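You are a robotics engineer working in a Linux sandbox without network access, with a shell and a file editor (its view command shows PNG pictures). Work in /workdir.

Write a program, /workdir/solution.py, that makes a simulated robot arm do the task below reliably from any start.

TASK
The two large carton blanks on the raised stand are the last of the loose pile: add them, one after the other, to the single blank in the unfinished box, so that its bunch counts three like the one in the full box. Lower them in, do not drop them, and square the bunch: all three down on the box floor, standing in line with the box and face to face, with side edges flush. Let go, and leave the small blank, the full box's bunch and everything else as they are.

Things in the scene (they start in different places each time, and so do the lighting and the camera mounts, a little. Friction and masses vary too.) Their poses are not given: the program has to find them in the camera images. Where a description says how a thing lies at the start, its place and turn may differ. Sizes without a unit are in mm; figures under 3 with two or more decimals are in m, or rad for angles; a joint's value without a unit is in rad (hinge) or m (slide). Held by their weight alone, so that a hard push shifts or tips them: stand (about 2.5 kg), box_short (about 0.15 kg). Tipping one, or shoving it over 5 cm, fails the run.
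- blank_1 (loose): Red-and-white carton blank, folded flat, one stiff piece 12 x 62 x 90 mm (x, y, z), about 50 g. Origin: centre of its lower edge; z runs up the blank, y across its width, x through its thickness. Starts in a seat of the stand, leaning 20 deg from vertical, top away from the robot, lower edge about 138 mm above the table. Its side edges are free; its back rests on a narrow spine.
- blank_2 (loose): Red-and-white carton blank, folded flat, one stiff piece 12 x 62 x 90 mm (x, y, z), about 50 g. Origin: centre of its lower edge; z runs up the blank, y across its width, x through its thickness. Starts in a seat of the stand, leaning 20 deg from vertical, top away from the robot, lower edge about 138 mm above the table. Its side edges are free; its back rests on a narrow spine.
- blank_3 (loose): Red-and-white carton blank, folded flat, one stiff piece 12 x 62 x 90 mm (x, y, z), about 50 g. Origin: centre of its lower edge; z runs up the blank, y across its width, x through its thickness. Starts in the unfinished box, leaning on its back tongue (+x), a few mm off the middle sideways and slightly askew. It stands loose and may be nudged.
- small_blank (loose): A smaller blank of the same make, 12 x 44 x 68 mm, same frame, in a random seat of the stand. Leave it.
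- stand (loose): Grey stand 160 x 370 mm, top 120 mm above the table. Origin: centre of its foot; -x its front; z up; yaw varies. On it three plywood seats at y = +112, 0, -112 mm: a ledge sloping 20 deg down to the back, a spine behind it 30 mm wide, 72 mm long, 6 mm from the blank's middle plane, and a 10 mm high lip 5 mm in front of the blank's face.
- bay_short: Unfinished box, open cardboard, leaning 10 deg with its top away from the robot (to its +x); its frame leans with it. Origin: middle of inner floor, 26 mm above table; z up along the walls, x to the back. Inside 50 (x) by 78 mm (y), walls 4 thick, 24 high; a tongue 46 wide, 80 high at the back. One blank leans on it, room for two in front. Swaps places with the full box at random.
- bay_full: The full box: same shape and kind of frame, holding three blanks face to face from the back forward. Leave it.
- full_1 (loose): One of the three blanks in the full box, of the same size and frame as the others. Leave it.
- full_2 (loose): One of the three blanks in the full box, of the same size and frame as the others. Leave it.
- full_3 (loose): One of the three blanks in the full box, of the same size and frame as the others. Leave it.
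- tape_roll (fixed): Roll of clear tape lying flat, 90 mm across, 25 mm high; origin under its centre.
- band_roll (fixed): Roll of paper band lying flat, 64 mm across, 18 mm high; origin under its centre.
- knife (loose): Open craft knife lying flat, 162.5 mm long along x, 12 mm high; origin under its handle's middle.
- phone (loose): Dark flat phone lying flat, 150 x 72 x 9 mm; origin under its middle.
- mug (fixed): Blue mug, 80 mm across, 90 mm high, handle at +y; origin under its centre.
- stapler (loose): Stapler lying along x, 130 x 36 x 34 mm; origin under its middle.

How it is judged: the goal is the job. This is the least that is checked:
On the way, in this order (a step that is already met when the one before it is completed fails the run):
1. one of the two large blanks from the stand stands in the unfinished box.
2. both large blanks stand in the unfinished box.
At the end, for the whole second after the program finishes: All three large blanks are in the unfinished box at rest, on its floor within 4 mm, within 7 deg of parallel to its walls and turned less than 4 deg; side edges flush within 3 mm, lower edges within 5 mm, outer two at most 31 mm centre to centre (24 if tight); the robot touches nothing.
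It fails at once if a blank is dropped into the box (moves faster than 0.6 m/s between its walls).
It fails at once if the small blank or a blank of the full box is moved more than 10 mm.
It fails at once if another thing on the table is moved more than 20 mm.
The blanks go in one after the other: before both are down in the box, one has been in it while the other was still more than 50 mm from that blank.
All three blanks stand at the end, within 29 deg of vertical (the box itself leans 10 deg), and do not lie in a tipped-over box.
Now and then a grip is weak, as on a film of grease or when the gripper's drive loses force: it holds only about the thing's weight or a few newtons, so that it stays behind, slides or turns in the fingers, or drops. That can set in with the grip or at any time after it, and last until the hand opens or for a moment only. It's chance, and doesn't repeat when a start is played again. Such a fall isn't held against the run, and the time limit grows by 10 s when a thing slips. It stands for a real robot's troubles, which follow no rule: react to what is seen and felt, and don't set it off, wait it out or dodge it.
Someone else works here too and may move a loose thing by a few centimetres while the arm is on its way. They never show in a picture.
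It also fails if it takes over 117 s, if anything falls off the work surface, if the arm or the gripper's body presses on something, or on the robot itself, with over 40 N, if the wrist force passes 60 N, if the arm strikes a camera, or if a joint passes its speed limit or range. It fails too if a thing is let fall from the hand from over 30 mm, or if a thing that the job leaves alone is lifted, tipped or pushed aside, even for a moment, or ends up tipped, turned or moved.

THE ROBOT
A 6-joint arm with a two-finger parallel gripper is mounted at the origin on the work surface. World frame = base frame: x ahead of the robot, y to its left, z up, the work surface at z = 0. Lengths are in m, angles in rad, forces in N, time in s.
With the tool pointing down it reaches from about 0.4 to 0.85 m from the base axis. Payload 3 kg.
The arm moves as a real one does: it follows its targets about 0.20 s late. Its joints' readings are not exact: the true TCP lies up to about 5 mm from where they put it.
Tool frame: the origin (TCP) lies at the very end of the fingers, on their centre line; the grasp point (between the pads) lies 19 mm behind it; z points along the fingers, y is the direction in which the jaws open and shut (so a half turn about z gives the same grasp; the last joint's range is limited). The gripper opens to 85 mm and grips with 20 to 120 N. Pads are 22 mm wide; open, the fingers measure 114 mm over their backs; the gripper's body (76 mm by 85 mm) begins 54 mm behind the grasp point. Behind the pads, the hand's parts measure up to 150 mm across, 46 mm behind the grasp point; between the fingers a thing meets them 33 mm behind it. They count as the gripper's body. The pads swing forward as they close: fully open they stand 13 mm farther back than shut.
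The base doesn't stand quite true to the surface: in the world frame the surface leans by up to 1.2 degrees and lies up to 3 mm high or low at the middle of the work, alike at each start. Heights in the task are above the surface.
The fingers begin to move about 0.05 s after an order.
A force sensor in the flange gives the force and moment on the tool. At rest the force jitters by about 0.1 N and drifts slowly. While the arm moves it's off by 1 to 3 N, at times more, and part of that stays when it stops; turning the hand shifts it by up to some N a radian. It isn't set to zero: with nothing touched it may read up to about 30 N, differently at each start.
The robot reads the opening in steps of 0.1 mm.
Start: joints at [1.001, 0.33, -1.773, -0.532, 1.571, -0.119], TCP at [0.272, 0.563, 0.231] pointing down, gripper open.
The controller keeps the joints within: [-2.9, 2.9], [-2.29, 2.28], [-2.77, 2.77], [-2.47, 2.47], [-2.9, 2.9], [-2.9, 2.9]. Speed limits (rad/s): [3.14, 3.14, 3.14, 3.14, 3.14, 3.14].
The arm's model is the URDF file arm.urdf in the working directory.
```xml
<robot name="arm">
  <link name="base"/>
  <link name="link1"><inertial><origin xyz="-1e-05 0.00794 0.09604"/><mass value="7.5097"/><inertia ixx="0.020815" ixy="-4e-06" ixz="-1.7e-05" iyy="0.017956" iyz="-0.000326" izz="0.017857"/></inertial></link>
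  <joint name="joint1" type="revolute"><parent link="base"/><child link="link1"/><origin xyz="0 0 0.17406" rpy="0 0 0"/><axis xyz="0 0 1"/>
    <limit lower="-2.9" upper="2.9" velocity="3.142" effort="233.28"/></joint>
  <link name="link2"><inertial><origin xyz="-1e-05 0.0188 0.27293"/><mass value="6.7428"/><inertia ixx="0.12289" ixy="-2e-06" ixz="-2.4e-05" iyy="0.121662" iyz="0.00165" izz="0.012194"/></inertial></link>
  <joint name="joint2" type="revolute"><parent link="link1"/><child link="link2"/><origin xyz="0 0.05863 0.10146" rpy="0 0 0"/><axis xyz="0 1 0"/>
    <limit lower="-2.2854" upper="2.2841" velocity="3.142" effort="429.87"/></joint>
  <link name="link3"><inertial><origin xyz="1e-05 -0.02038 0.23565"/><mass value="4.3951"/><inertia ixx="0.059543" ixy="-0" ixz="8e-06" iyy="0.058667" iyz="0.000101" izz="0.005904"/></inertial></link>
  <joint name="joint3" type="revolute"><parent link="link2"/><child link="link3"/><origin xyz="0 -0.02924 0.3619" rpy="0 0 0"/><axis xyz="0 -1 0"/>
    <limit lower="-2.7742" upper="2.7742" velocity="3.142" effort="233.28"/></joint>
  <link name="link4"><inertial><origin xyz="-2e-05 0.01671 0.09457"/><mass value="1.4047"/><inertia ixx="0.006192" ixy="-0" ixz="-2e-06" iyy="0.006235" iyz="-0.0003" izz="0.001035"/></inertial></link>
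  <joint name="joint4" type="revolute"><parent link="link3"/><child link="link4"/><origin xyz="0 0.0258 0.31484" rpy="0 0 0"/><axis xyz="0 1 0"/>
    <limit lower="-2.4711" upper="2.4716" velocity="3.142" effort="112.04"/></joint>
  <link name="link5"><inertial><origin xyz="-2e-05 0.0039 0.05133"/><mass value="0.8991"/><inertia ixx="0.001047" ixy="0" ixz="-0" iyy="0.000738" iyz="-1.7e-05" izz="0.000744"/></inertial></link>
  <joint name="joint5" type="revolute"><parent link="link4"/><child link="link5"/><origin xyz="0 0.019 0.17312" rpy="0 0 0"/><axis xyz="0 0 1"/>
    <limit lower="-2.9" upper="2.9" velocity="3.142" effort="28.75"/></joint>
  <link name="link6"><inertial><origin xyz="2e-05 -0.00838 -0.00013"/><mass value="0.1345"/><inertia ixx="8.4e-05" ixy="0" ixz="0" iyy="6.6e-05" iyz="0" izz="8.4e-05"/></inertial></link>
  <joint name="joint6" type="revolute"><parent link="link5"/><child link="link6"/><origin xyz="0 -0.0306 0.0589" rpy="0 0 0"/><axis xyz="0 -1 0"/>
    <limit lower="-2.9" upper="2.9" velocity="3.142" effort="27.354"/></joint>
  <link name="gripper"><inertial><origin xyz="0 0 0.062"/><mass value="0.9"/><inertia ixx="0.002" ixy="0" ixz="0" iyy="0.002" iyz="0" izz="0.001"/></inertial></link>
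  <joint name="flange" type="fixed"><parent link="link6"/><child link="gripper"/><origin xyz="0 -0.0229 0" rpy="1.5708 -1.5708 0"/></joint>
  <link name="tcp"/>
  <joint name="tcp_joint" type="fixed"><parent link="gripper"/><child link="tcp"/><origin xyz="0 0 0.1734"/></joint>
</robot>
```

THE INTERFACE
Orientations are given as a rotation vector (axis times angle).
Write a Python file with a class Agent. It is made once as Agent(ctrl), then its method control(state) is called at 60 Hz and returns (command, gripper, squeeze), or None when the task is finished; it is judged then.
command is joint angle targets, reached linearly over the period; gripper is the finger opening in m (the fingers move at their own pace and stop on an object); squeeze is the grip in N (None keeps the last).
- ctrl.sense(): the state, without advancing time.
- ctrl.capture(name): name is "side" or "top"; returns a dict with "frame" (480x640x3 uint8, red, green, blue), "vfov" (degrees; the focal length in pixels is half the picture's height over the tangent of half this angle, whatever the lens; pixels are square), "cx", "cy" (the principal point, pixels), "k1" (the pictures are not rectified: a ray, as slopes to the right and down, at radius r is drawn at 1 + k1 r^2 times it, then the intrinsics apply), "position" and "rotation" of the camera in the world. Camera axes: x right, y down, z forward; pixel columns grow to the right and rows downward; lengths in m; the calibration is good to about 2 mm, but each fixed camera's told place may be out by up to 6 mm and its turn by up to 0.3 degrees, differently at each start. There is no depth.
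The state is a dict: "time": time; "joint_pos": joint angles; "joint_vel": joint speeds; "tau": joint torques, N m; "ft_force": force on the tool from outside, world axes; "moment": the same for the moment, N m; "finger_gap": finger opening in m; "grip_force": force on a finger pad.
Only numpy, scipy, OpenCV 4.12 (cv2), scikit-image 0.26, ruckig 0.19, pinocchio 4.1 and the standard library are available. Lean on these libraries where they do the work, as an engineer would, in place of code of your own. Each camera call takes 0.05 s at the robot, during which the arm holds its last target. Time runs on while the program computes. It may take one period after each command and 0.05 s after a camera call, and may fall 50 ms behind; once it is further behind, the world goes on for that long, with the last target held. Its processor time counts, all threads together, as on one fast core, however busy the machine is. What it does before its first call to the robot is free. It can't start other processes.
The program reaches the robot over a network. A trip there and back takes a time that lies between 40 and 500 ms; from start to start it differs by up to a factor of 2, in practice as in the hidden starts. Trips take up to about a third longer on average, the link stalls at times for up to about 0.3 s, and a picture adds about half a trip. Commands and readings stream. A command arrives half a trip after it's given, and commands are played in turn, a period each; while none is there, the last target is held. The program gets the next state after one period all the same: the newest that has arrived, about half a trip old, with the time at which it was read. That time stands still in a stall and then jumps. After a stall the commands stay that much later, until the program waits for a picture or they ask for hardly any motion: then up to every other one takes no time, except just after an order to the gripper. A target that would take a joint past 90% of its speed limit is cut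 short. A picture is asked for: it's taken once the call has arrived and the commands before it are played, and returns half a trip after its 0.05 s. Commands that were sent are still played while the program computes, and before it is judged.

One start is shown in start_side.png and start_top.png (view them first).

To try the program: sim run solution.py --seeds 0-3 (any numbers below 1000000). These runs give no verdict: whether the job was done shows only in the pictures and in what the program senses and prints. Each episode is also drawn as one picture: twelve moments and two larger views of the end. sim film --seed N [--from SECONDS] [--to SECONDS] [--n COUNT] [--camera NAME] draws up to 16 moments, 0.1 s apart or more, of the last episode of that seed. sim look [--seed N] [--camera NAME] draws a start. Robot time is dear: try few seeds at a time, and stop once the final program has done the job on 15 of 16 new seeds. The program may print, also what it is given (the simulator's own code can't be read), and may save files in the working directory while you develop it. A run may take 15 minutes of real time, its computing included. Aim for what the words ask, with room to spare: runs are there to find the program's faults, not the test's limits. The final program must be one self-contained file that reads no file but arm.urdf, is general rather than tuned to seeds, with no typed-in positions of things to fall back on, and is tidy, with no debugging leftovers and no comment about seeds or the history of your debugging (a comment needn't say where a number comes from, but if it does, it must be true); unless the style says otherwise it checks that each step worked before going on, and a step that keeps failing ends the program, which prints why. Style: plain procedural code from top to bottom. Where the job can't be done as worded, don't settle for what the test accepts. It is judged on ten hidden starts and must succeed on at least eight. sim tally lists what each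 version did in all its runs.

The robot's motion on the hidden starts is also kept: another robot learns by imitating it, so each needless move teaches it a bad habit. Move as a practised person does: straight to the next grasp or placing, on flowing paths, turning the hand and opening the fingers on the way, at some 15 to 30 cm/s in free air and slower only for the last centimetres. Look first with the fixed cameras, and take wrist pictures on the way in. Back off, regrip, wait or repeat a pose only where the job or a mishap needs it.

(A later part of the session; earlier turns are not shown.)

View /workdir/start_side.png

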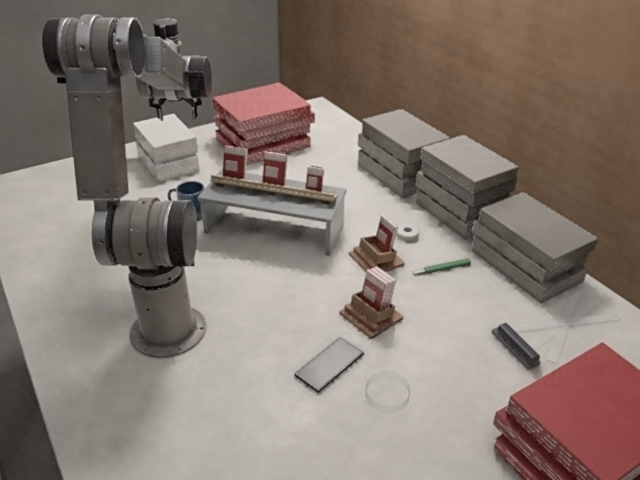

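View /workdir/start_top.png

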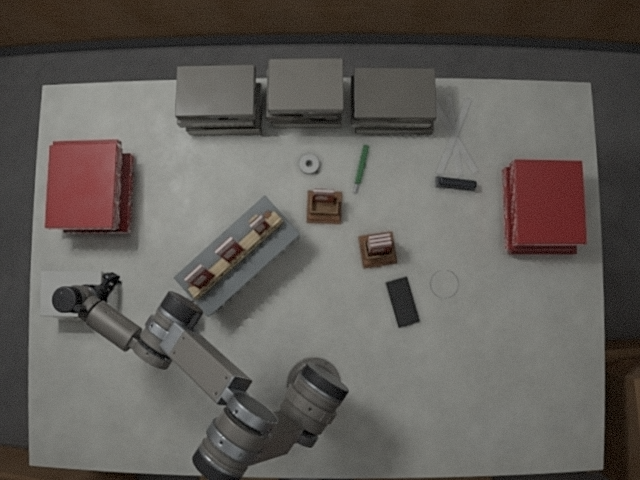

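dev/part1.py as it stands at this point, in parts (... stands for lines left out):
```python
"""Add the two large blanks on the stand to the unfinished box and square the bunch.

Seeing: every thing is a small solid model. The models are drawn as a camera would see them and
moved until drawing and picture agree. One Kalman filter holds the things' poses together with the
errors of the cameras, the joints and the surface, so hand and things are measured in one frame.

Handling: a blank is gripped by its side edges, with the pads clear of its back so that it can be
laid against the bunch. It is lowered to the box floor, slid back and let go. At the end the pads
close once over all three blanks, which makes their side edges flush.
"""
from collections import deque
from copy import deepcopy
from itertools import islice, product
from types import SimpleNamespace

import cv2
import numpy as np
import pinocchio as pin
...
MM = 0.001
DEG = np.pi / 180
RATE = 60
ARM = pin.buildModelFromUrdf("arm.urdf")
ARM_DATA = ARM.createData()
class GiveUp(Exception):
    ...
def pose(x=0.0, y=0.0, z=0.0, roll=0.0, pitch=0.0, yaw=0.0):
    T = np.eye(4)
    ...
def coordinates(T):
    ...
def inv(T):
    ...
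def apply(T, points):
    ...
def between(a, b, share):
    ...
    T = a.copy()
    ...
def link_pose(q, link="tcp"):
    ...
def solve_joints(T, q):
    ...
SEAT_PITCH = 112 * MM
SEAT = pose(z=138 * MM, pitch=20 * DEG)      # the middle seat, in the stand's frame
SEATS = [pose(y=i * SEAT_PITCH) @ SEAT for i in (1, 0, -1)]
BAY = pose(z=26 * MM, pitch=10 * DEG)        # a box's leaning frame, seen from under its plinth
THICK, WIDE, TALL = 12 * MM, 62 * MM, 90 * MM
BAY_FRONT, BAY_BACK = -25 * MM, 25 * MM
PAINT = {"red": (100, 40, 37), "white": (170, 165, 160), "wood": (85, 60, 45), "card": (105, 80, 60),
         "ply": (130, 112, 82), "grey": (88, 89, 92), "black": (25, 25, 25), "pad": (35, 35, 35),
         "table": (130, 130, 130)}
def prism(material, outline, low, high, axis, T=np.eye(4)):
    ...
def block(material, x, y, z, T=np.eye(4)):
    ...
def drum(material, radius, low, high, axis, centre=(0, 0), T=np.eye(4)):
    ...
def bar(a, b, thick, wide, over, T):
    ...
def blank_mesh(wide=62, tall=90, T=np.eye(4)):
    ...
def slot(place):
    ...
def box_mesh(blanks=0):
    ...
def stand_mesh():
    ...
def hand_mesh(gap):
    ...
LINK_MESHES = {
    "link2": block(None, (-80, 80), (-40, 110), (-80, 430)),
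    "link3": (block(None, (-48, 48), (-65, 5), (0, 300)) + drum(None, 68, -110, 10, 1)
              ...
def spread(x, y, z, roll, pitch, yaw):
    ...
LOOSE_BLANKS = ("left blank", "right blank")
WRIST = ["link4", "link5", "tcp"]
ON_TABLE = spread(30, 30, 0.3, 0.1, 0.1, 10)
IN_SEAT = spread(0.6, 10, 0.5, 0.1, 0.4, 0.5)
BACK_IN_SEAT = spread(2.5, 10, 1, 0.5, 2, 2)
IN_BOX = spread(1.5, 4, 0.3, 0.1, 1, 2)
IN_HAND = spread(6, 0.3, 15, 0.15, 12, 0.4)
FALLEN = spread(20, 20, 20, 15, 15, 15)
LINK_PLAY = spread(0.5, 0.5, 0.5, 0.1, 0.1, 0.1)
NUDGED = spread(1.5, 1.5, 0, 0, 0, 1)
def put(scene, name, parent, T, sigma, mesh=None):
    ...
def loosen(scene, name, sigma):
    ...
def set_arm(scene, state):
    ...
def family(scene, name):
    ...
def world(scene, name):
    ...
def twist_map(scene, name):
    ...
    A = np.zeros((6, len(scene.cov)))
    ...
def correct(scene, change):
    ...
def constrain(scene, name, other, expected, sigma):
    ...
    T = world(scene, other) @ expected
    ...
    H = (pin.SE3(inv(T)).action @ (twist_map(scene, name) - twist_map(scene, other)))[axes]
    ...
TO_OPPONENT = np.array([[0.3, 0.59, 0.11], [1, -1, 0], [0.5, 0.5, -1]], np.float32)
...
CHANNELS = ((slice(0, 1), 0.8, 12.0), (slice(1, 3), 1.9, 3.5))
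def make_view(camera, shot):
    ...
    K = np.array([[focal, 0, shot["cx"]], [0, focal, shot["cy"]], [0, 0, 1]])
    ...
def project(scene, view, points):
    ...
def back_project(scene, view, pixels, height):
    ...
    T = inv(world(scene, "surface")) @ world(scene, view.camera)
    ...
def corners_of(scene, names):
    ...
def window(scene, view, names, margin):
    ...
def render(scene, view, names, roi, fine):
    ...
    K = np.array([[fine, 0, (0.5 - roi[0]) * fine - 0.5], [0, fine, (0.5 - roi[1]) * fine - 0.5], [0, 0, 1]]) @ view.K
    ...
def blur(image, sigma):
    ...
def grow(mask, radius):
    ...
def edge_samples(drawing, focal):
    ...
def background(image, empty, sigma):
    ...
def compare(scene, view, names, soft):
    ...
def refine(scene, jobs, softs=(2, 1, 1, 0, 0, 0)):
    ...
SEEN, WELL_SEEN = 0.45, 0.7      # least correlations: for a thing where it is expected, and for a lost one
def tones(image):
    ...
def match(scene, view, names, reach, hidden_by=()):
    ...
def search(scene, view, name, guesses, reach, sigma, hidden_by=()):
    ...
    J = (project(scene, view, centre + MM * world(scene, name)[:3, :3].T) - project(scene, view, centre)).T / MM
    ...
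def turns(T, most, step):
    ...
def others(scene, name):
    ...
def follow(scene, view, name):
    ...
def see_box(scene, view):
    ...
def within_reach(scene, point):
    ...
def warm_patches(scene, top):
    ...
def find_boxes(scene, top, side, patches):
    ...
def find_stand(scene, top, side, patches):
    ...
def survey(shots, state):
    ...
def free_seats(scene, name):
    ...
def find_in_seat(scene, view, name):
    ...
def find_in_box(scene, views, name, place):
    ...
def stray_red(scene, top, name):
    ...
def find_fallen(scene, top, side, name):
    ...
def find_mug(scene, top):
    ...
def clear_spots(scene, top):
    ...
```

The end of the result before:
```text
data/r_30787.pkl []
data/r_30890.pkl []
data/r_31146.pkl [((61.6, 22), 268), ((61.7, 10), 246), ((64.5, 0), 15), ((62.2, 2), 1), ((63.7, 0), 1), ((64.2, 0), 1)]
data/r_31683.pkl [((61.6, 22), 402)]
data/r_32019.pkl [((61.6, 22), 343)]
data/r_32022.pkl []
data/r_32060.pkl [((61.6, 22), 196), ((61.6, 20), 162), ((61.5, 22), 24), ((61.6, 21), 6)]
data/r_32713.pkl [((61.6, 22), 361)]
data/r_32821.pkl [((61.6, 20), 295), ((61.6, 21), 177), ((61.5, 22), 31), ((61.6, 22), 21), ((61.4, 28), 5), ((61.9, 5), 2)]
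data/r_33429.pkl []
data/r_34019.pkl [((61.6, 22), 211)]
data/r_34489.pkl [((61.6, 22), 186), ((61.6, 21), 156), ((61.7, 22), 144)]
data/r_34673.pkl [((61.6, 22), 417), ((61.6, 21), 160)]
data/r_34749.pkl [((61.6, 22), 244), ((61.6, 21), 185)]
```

```bash
cd /workdir; cat > dev/build.sh <<'E'
cat dev/part1.py dev/part2.py | grep -v 'DEBUG(' > solution.py
E
sh dev/build.sh; awk 'length>120{print FILENAME": "FNR": "length}' solution.py; python - <<'E'
import ast,re
src=open('solution.py').read(); t=ast.parse(src)
names=set()
for n in t.body:
    if isinstance(n,(ast.FunctionDef,ast.ClassDef)): names.add(n.name)
    elif isinstance(n,ast.Assign):
        for x in ast.walk(n.targets[0]):
            if isinstance(x,ast.Name): names.add(x.id)
    elif isinstance(n,(ast.Import,ast.ImportFrom)):
        for a in n.names: names.add(a.asname or a.name)
print([n for n in names if len(re.findall(r'\b'+n+r'\b',src))<2])
for f in t.body:
    if isinstance(f,ast.FunctionDef):
        st={x.id for x in ast.walk(f) if isinstance(x,ast.Name) and isinstance(x.ctx,ast.Store)}|{a.arg for a in f.args.args}
        ld={x.id for x in ast.walk(f) if isinstance(x,ast.Name) and isinstance(x.ctx,ast.Load)}
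        if st-ld-{'_'}: print(f.name,st-ld)
        import builtins
        la={a.arg for x in ast.walk(f) if isinstance(x,ast.Lambda) for a in x.args.args}|({f.args.vararg.arg} if f.args.vararg else set())
        u=ld-st-names-set(dir(builtins))-la
        if u: print('undefined',f.name,u)
E
sed -n 338,420p solution.py; wc solution.py
```

```bash
cd /workdir; sed -n '/getting a lost blank back/,$p' solution.py
```

```text
['Agent']
        first = np.cumsum([0] + [len(face[1]) for face in mesh])
        low = np.maximum(np.ceil(np.minimum.reduceat(pixels, first[:-1])), 0).astype(int)
        high = np.minimum(np.floor(np.maximum.reduceat(pixels, first[:-1])) + 1, (width, height)).astype(int)
        normals = np.array([face[2] for face in mesh]) @ T[:3, :3].T
        offsets = np.sum(normals * points[first[:-1]], axis=1)
        for i in np.flatnonzero((offsets < -1e-4) & (high > low).all(axis=1)):
            area = np.s_[low[i, 1]:high[i, 1], low[i, 0]:high[i, 0]]
            u, v = columns[area[1]], rows[area[0]]
            outline = pixels[first[i]:first[i + 1]]
            edges = np.concatenate([outline[1:], outline[:1]]) - outline
            crossing = outline[:, 0] + (v - outline[:, 1]) * (edges[:, 0] / (edges[:, 1] + 1e-9))
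            left = np.where(edges[:, 1] >= 0, crossing, -1).max(axis=1, keepdims=True)
            right = np.where(edges[:, 1] < 0, crossing, width).min(axis=1, keepdims=True)
            plane = (normals[i] @ to_ray / offsets[i]).astype(np.float32)
            near = plane[0] * u + (plane[1] * v + plane[2])
            shown = (u >= left) & (u < right) & (near > nearness[area])
            if shown.any():
                np.copyto(nearness[area], near, where=shown)
                number[area][shown] = len(faces)
                faces.append((name, mesh[i][0]))
    h, w, n = height // fine, width // fine, len(faces)
    pixel = (np.arange(height) // fine * w)[:, None] + np.arange(width) // fine
    share = np.bincount((pixel * n + number).ravel(), minlength=h * w * n).astype(np.float32) / fine ** 2
    return SimpleNamespace(number=number, nearness=nearness, faces=faces, to_ray=to_ray, pixel=pixel,
                           fine=fine, share=share.reshape(h, w, n))


def blur(image, sigma):
    kernel = (2 * int(2.5 * sigma + 0.5) + 1,) * 2
    return cv2.GaussianBlur(image, kernel, sigma, borderType=cv2.BORDER_REPLICATE).reshape(image.shape)


def grow(mask, radius):
    return cv2.dilate(mask.astype(np.uint8), cv2.getStructuringElement(cv2.MORPH_ELLIPSE, (2 * radius + 1,) * 2)) > 0


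# ---------------------------------------------------------------- fine fit of drawing and picture

def edge_samples(drawing, focal):
    """For the edges of a drawing: pixel, the faces on either side, the nearer of the two, and how
    far the edge moves across the pixel with a twist of that face in the camera's frame."""
    number, nearness = drawing.number, drawing.nearness
    height, width = number.shape
    samples = []
    for axis, (dv, du) in enumerate(((0, 1), (1, 0))):
        v, u = np.nonzero(number[:height - dv, :width - du] != number[dv:, du:])
        a, b = (v, u), (v + dv, u + du)
        rays = np.c_[u + du / 2, v + dv / 2, np.ones(len(u))] @ drawing.to_ray.T
        slope = np.zeros_like(rays)
        slope[:, axis], slope[:, 2] = focal, -focal * rays[:, axis]
        flow = np.c_[slope * np.maximum(nearness[a], nearness[b])[:, None], np.cross(rays, slope)] / drawing.fine / 2
        nearer = np.where(nearness[a] > nearness[b], number[a], number[b])
        samples += [(drawing.pixel[side], number[a], number[b], nearer, flow) for side in (a, b)]
    return map(np.concatenate, zip(*samples))


def background(image, empty, sigma):
    """The picture with all but its empty pixels filled in from around them."""
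    both = np.dstack([image * empty[..., None], empty]).astype(np.float32)
    both = blur(both, sigma) + 1e-3 * blur(both, 6) + 1e-8 * both.mean(axis=(0, 1)) + 1e-12
    return both[..., :-1] / both[..., -1:]


def compare(scene, view, names, soft):
    """Information matrix and gradient that one picture gives on the filter's state, from the pixels
    on and around the named bodies. Each face's colour is fitted too. soft is added blur, in pixels."""
    roi = window(scene, view, names, 6 + 2 * soft)
    image = view.image[roi[1]:roi[3], roi[0]:roi[2]]
    drawing = render(scene, view, scene.bodies, roi, 2 if soft else 3)
    share, faces = drawing.share, drawing.faces
    used = grow(share[..., [name in names and bool(material) for name, material in faces]].any(axis=2), 2 + soft)
    used &= ~grow(share[..., [material is None for _, material in faces]].any(axis=2), 1)
    if used.sum() < 30:
        return 0, 0
    materials = np.array([str(material) for _, material in faces[1:]])
    alike = materials[:, None] == materials
    ridge = 0.3 * (1.0003 * np.eye(len(alike)) - alike / alike.sum(axis=1))   # one material, similar colours
    owners = sorted({name for name, _ in faces[1:]})
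    owner = np.array([0] + [owners.index(name) for name, _ in faces[1:]])
    pixel, face_a, face_b, nearer, flow = edge_samples(drawing, view.K[0, 0])
    n = 6 * len(owners)
    information, gradient = np.zeros((n, n)), np.zeros(n)
    for channels, lens_blur, noise in CHANNELS:
 1336  8790 65244 solution.py
```

```text
# ---------------------------------------------------------------- getting a lost blank back

# Blocks (x, y and z ranges in mm) that the arm must keep out of.
BLANK_BULK = [((-6, 6), (-31, 31), (0, 90))]
BOX_BULK = [((-53, 53), (-55, 55), (0, 20)), ((-30, 33), (-43, 43), (0, 54)), ((25, 44), (-23, 23), (0, 101))]
BULK = {"surface": [((-2000, 2000), (-2000, 2000), (-500, 0))],
        "stand": [((-80, 80), (-185, 185), (110, 120)), ((-20, 27), (-175, 175), (120, 152))]
        + [((-74, 74), (y - 6, y + 6), (0, 110)) for y in (-175, 175)]
        + [((5, 38), (y - 15, y + 15), (120, 204)) for y in (-112, 0, 112)],
        "box": BOX_BULK, "full box": BOX_BULK + [((-12, 41), (-33, 33), (0, 117))],
        "small blank": [((-6, 6), (-22, 22), (0, 68))], "mug": [((-50, 50), (-50, 65), (0, 90))],
        **{name: BLANK_BULK for name in ("back blank", *LOOSE_BLANKS)}}
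NARROW = 0.076                                      # an opening that needs less room
HIGH = 0.3                                          # a height of the TCP at which a held blank clears everything
WRIST_TURNS = (np.eye(4), pose(yaw=np.pi))          # both give the same grasp
UP_FROM_HOME = np.array([0, -0.07, 0.1, 0.17, 0, 0])


def outline_points(mesh):
    """Points along all edges of a mesh."""
    points = np.vstack([corners + share * (np.roll(corners, 1, axis=0) - corners)
                        for _, corners, _ in mesh for share in (0, 1 / 3, 2 / 3)])
    return np.unique(points.round(4), axis=0)


BLANK_POINTS = outline_points(blank_mesh())
HAND_POINTS = outline_points(hand_mesh(NARROW) + hand_mesh(WIDE) + drum("black", 40, -173, -73, 2))
ARM_POINTS = {link: outline_points(LINK_MESHES[link]) for link in ("link3", "link4", "link5")}


def clearance(scene, points, name):
    """The least distance from the points to the things other than the named blank."""
    distances = []
    for other, blocks in BULK.items():
        if other != name:
            local = apply(inv(world(scene, other)), points)[:, None]
            low, high = np.moveaxis(np.array(blocks) * MM, 2, 0)
            distances.append(np.maximum(low - local, local - high).max(axis=2).min())
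    return min(distances)


def reach_for(scene, T, name):
    """Joint angles high above the hand pose T and the least room that the arm has at T, or None if T is
    out of reach or the robot would touch something there or on its way in."""
    path = (T, T @ ABOVE, at_height(scene, T, HIGH))
    if any(clearance(scene, apply(P, HAND_POINTS), name) < 0 for P in (*path, pose(z=0.06) @ T)):
        return None
    heading = np.arctan2(T[1, 3], T[0, 3])
    turn = np.arctan2(*-(pose(yaw=-heading) @ T)[:2, 1])
    joints = [np.array([heading, 0.3, -1.8, -0.5, np.pi / 2, turn])]
    for P in path:
        q = joints_for(scene, P, joints[-1])
        if q is None or q[2] > -0.4 or not 0.4 < q[4] < np.pi - 0.4:
            return None
        joints.append(q)
    arm = np.vstack([apply(link_pose(joints[1], link), points) for link, points in ARM_POINTS.items()])
    room = clearance(scene, arm, name)
    return SimpleNamespace(above=joints[-1], room=room) if room > 0.015 else None


def best_way(scene, name, leans, heights, goals):
    """The grasp on a blank, and the goal to bring it to, that leave the arm the most room; the first
    such pair if there is room to spare, and None if there is no pair in reach."""
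    ways = []
    for lean, height, turn in product(leans, heights, WRIST_TURNS):
        grasp = grasp_at(lean * DEG, height * MM) @ turn
        pick = reach_for(scene, world(scene, name) @ grasp, name)
        for goal in goals if pick else ():
            place = reach_for(scene, goal @ grasp, name)
            if place:
                ways.append(SimpleNamespace(grasp=grasp, goal=goal, over_blank=pick.above, over_goal=place.above,
                                            room=min(pick.room, place.room)))
                if ways[-1].room > 0.05:
                    return ways[-1]
    return max(ways, key=lambda way: way.room, default=None)


def way_to_seat(scene, name):
    """A grasp low on the blank must be steep, or the blank's top would meet the palm."""
    seats = [world(scene, "stand") @ seat for seat in free_seats(scene, name)]
    return (best_way(scene, name, (10, -10, -20, 25, -30, 40, -40, 50, 55, 60), (62,), seats)
            or best_way(scene, name, (60, 65), (45, 28), seats))


def way_to_clear_spot(scene, top, name):
    """To lay a blank down nearby so that it can be gripped at a slant, as the seats need."""
    here = scene.bodies[name].pose[:2, 3]
    flat = (world(scene, "surface") @ pose(*spot, THICK / 2, pitch=90 * DEG, yaw=yaw * DEG) @ pose(z=-TALL / 2)
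            for spot in sorted(clear_spots(scene, top), key=lambda spot: np.linalg.norm(spot - here))
            for yaw in (0, 75, -75))
    handy = (T for T in flat if any(reach_for(scene, T @ grasp_at(55 * DEG, 62 * MM) @ turn, name)
                                    for turn in WRIST_TURNS))
    return best_way(scene, name, (90, 75, 105, 60, 120), (45, 20, 70), list(islice(handy, 12)))


def turn_round(scene, name):
    """Take a blank's back as its front, and leave its print where it is."""
    body, half_turn = scene.bodies[name], pose(yaw=np.pi)
    mesh = [(material, apply(half_turn, corners), apply(half_turn, normal)) for material, corners, normal in body.mesh]
    put(scene, name, body.parent, body.pose @ half_turn, FALLEN / 20, mesh)


def lift_off(scene, name):
    """The first step with a blank just gripped: along itself if it stands, else up and out from under things."""
    T = world(scene, name)
    if T[2, 2] > 0.5:
        return 0.03 * T[:3, 2]
    hand = world(scene, "tcp")
    points = np.vstack([apply(T, BLANK_POINTS), apply(hand, HAND_POINTS)])
    sideways = [(0.06 * np.cos(angle), 0.06 * np.sin(angle)) for angle in np.arange(8) * np.pi / 4]
    steps = [(0, 0, 0.03)] + [(x, y, 0.03) for x, y in sideways
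                              if joints_for(scene, pose(x, y, 0.15) @ hand, scene.q) is not None]
    return max(steps, key=lambda step: min(0.015, *(clearance(scene, points + step + (0, 0, z), name)
                                                    for z in (0, 0.04, 0.08))))


def shift(robot, scene, name, way, up):
    """Pick a blank up and put it down at the way's goal, coming in against the direction up, which is
    in the goal's frame. Returns whether that worked."""
    robot.opening = NARROW
    yield from travel(robot, scene, [(way.over_blank, FAST), (world(scene, name) @ way.grasp @ ABOVE, BRISK)])
    side, = yield from look(robot, scene, "side")
    refine(scene, [(side, [name]), (side, ["tcp"])])
    if not (yield from take(robot, scene, name, way.grasp)):
        return False
    hand, (x, y, z) = hand_pose(scene, robot.target), lift_off(scene, name)
    legs = [(pose(*step) @ hand, BRISK) for step in ((0, 0, z / 2), (x, y, z), (x, y, z + 0.1))]
    legs.append((way.over_blank, FAST))
    if (yield from move(robot, scene, legs, holding=True)) == "bump":
        raise GiveUp(f"the {name} has caught on something")
    side, = yield from look(robot, scene, "side")
    if not gripping(robot):
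        return False
    see_held(scene, side, name)
    over, near, low, down, under = (way.goal @ pose(*height * MM * np.array(up)) @ inv(scene.bodies[name].pose)
                                    for height in (45, 18, 5, 0, -7))
    middle = (robot.target + way.over_goal) / 2
    raised = joints_for(scene, at_height(scene, hand_pose(scene, middle), HIGH), middle)
    legs = [(middle if raised is None else raised, FAST), (way.over_goal, FAST), (over, BRISK)]
    outcome = yield from move(robot, scene, legs, holding=True)
    if outcome == "arrived":
        legs = [(near, SLOW), (low, 3 * CREEP), (under, CREEP)]
        outcome = yield from move(robot, scene, legs, 0.3, holding=True, landing=down[2, 3])
    if outcome == "lost":
        return False
    if np.linalg.norm((world(scene, "tcp") - down)[:3, 3]) > 20 * MM:
        raise GiveUp(f"I cannot put the {name} down again")
    yield from let_go(robot, scene, name, "surface", FALLEN / 5)
    return True


def stand_up(robot, scene, top, name):
    """Bring a fallen blank back to a seat, where the usual grasp fits. Returns whether that worked."""
    way = way_to_seat(scene, name)
    if not way and world(scene, name)[2, 0] > 0:
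        print(f"The {name} lies on its print, and can only be stood up with that to the other side.")
        turn_round(scene, name)
        way = way_to_seat(scene, name)
    if not way:
        way = way_to_clear_spot(scene, top, name)
        if way and not (yield from shift(robot, scene, name, way, (-1, 0, 0))):
            return False
        way = way and way_to_seat(scene, name)
    if not way:
        raise GiveUp(f"the {name} lies where I cannot pick it up")
    if not (yield from shift(robot, scene, name, way, (-0.08, 0, 1))):
        return False
    put(scene, name, "stand", inv(world(scene, "stand")) @ way.goal, BACK_IN_SEAT)
    return True


def recover(robot, scene, name, bunch):
    """Find a blank that is not in the hand as it should be; it ends up in a seat or standing in the box."""
    print(f"The {name} is not in the hand: looking for it.")
    yield from set_fingers(robot, OPEN)
    if robot.way_out:
        yield from travel(robot, scene, [])
    side, = yield from look(robot, scene, "side")
    if find_in_seat(scene, side, name):
        return
    for _ in range(TRIES):
        start = way_start(robot, scene)
        up = at_height(scene, start, max(start[2, 3], ROW_TOP + 50 * MM))
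        yield from travel(robot, scene, [(up, FAST), (robot.home + UP_FROM_HOME, FAST)])
        side, top = yield from look(robot, scene, "side", "top")
        put(scene, name, "tcp", inv(GRASP), IN_HAND)
        follow(scene, top, "stand")
        see_box(scene, top)
        refine(scene, [(view, family(scene, thing)) for view in (top, side) for thing in ("stand", "box")], (1, 0, 0))
        if find_in_seat(scene, side, name) and match(scene, top, [name], 2)[0] > WELL_SEEN:
            return
        if find_in_box(scene, (top, side), name, len(bunch)):
            refine(scene, [(view, family(scene, "box")) for view in (top, side)])
            if stands_in_box(scene, name):
                return
        if not find_fallen(scene, top, side, name):
            raise GiveUp(f"I cannot find the {name}")
        find_mug(scene, top)
        if (yield from stand_up(robot, scene, top, name)):
            return
        yield from set_fingers(robot, OPEN)
    raise GiveUp(f"I cannot pick the {name} up again")


# ---------------------------------------------------------------- the job

def take_up_again(robot, scene, name):
    """Grip a blank that stands loose in the box and lift it off the floor. Returns whether it is held."""
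    above = world(scene, name) @ GRASP @ ABOVE
    start = way_start(robot, scene)
    yield from travel(robot, scene, [(at_height(scene, above, max(start[2, 3], above[2, 3])), FAST), (above, BRISK)])
    side, = yield from look(robot, scene, "side")
    refine(scene, [see_box(scene, side), (side, ["tcp"])])
    if not (yield from take(robot, scene, name, GRASP)):
        return False
    lifted = hand_pose(scene, robot.target) @ pose(z=-14 * MM)
    return (yield from move(robot, scene, [(lifted, SLOW)], holding=True)) != "lost"


def add_blank(robot, scene, name, bunch):
    """Lay a blank against the bunch, from its seat or from where it stands in the box."""
    for _ in range(TRIES):
        if scene.bodies[name].parent == "box":
            held = yield from take_up_again(robot, scene, name)
        else:
            held = (yield from fetch(robot, scene, name, bunch)) and (yield from carry(robot, scene, name, bunch))
        if held and (yield from insert(robot, scene, name, bunch)):
            return
        yield from recover(robot, scene, name, bunch)
    raise GiveUp(f"the {name} keeps getting away")


def pinch(robot, scene, bunch):
    """With the open fingers still beside the front blank, close them once over the side edges of all
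    three, and lift the hand away. Returns how wide the bunch was between the pads."""
    y = np.clip(np.mean([in_bay(scene, name)[1, 3] for name in bunch]), -5 * MM, 5 * MM)
    T = world(scene, "box") @ BAY @ slot(1) @ pose(x=3.5 * MM, y=y, z=50 * MM, pitch=-10 * DEG) @ POINT_DOWN
    robot.way_out = []
    yield from travel(robot, scene, [(T, 1.5 * SLOW)])
    yield from wait(robot, 0.15)
    yield from set_fingers(robot, SHUT)
    width = robot.history[-1]["finger_gap"]
    yield from set_fingers(robot, OPEN)
    yield from travel(robot, scene, [(T @ ABOVE, BRISK), (T @ ABOVE @ ABOVE, FAST)])
    for place, name in enumerate(bunch):
        put(scene, name, "box", BAY @ slot(place) @ pose(y=y), IN_BOX)
    for name in bunch[1:]:
        constrain(scene, name, bunch[0], np.eye(4), spread(np.inf, 0.7, np.inf, np.inf, np.inf, 0.5))
    return width


def square(robot, scene, bunch):
    """Make the side edges flush and check the bunch; close it up again if it is not square. The pads
    tell whether the edges are flush, which is too fine for the camera; the picture tells the rest."""
    for attempt in range(TRIES):
        if attempt:
            yield from add_blank(robot, scene, bunch[-1], bunch[:-1])
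        width = yield from pinch(robot, scene, bunch)
        side, = yield from look(robot, scene, "side")
        refine(scene, [see_box(scene, side)])
        if match(scene, side, bunch, 1, others(scene, "box") + ["box"])[0] < SEEN:
            raise GiveUp("the bunch is no longer standing in the box")
        middles = np.array([coordinates(in_bay(scene, name) @ pose(z=TALL / 2)) for name in bunch])
        depth, (lean, turn) = np.ptp(middles[:, 0]), np.abs(middles[:, 4:]).max(axis=0)
        print(f"Bunch: {width / MM:.1f} mm wide between the pads; in the picture {depth / MM:.1f} mm from the first "
              f"blank to the last, lean {lean / DEG:.1f} deg, turn {turn / DEG:.1f} deg.")
        if abs(width - WIDE) < 1.2 * MM and depth < 2 * THICK + 3 * MM and lean < 4 * DEG and turn < 3 * DEG:
            return
    raise GiveUp("the bunch will not come square")


def job(robot):
    shots = {camera: robot.ctrl.capture(camera) for camera in ("top", "side")}
    scene = survey(shots, robot.ctrl.sense())
    bunch = ["back blank"]
    for name in LOOSE_BLANKS:
        yield from add_blank(robot, scene, name, bunch)
        bunch.append(name)
    yield from square(robot, scene, bunch)
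    print("Done.")


class Agent:
    def __init__(self, ctrl):
        state = ctrl.sense()
        self.robot = SimpleNamespace(
            ctrl=ctrl, history=deque([state] * 30, maxlen=30), free_force=state["ft_force"],
            home=state["joint_pos"], target=state["joint_pos"], opening=OPEN, way_out=[])
        self.commands = job(self.robot)

    def control(self, state):
        self.robot.history.append(state)
        try:
            return next(self.commands, None)
        except GiveUp as reason:
            print(f"Stopped: {reason}.")
            return None
```

```bash
cd /workdir; python - <<'E'
s=open('dev/part1.py').read()
s=s.replace('''Handling: a blank is gripped by its side edges, with the pads clear of its back so that it can be
laid against the bunch. It is lowered to the box floor, slid back and let go. At the end the pads
close once over all three blanks, which makes their side edges flush.
''','''Handling: a blank is gripped by its side edges, with the pads clear of its back so that it can be
laid against the bunch. It is lowered until the box floor is felt, and let go. At the end the pads
close once over all three blanks, which makes their side edges flush. A blank that gets away is
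looked for; if it has fallen, it is first stood in a seat again.
''')
open('dev/part1.py','w').write(s)
s=open('dev/part2.py').read()
s=s.replace('''UP_FROM_HOME = np.array([0, -0.07, 0.1, 0.17, 0, 0])
''','''UP_FROM_HOME = np.array([0, -0.07, 0.1, 0.17, 0, 0])     # joint steps to where the arm hides nothing
''')
s=s.replace('''NARROW = 0.076                                      # an''','''NARROW = 0.076                                           # an''').replace('''HIGH = 0.3                                          # a height''','''HIGH = 0.3                                               # a height''').replace('''pose(yaw=np.pi))          # both''','''pose(yaw=np.pi))               # both''')
s=s.replace('''    """The grasp on a blank, and the goal to bring it to, that leave the arm the most room; the first
    such pair if there is room to spare, and None if there is no pair in reach."""''','''    """The grasp on a blank (leans in degrees, heights in mm) and the goal to bring it to that leave the
    arm the most room; the first such pair with room to spare, or None if there is no pair in reach."""''')
s=s.replace('''    """A grasp low on the blank must be steep, or the blank's top would meet the palm."""''','''    """A way to stand a blank in a free seat. A low grasp must lean far, or the blank's top meets the palm."""''')
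s=s.replace('''"""To lay a blank down nearby so''','''"""A way to lay a blank down nearby so''')
open('dev/part2.py','w').write(s)
E
sh dev/build.sh; awk 'length>120{print FILENAME": "FNR": "length}' solution.py; sim run solution.py --seeds 1000-1003
```

```text
seed 1000: ran (32.82 s, 3.91 s of it while the program computed)
  peaks (forces smoothed over 0.04 s; joint_speed as a share of its limit): {'wrist_N': 19.27, 'joint_speed': 0.25}
  printed:
    Bunch: 61.8 mm wide between the pads; in the picture 24.1 mm from the first blank to the last, lean 1.0 deg, turn 0.2 deg.
    Done.
seed 1001: ran (44.92 s, 5.31 s of it while the program computed)
  peaks (forces smoothed over 0.04 s; joint_speed as a share of its limit): {'wrist_N': 13.84, 'joint_speed': 0.22}
  printed:
    The left blank is not in the hand: looking for it.
    Bunch: 61.8 mm wide between the pads; in the picture 23.3 mm from the first blank to the last, lean 0.2 deg, turn 0.3 deg.
    Done.
seed 1002: ran (33.9 s, 3.75 s of it while the program computed)
  peaks (forces smoothed over 0.04 s; joint_speed as a share of its limit): {'wrist_N': 16.07, 'joint_speed': 0.23}
  printed:
    Bunch: 61.8 mm wide between the pads; in the picture 23.0 mm from the first blank to the last, lean 0.7 deg, turn 0.4 deg.
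    Done.
seed 1003: ran (37.27 s, 4.38 s of it while the program computed)
  peaks (forces smoothed over 0.04 s; joint_speed as a share of its limit): {'wrist_N': 17.62, 'joint_speed': 0.25}
  printed:
    The right blank is not in the hand: looking for it.
    Bunch: 61.9 mm wide between the pads; in the picture 23.6 mm from the first blank to the last, lean 0.8 deg, turn 0.2 deg.
    Done.
seed 1000 drawn, picture: /workdir/pics/film_55_1000.png
seed 1001 drawn, picture: /workdir/pics/film_55_1001.png
seed 1002 drawn, picture: /workdir/pics/film_55_1002.png
seed 1003 drawn, picture: /workdir/pics/film_55_1003.png
4 run
```

View /workdir/pics/film_55_1001.png

View /workdir/pics/film_55_1003.png

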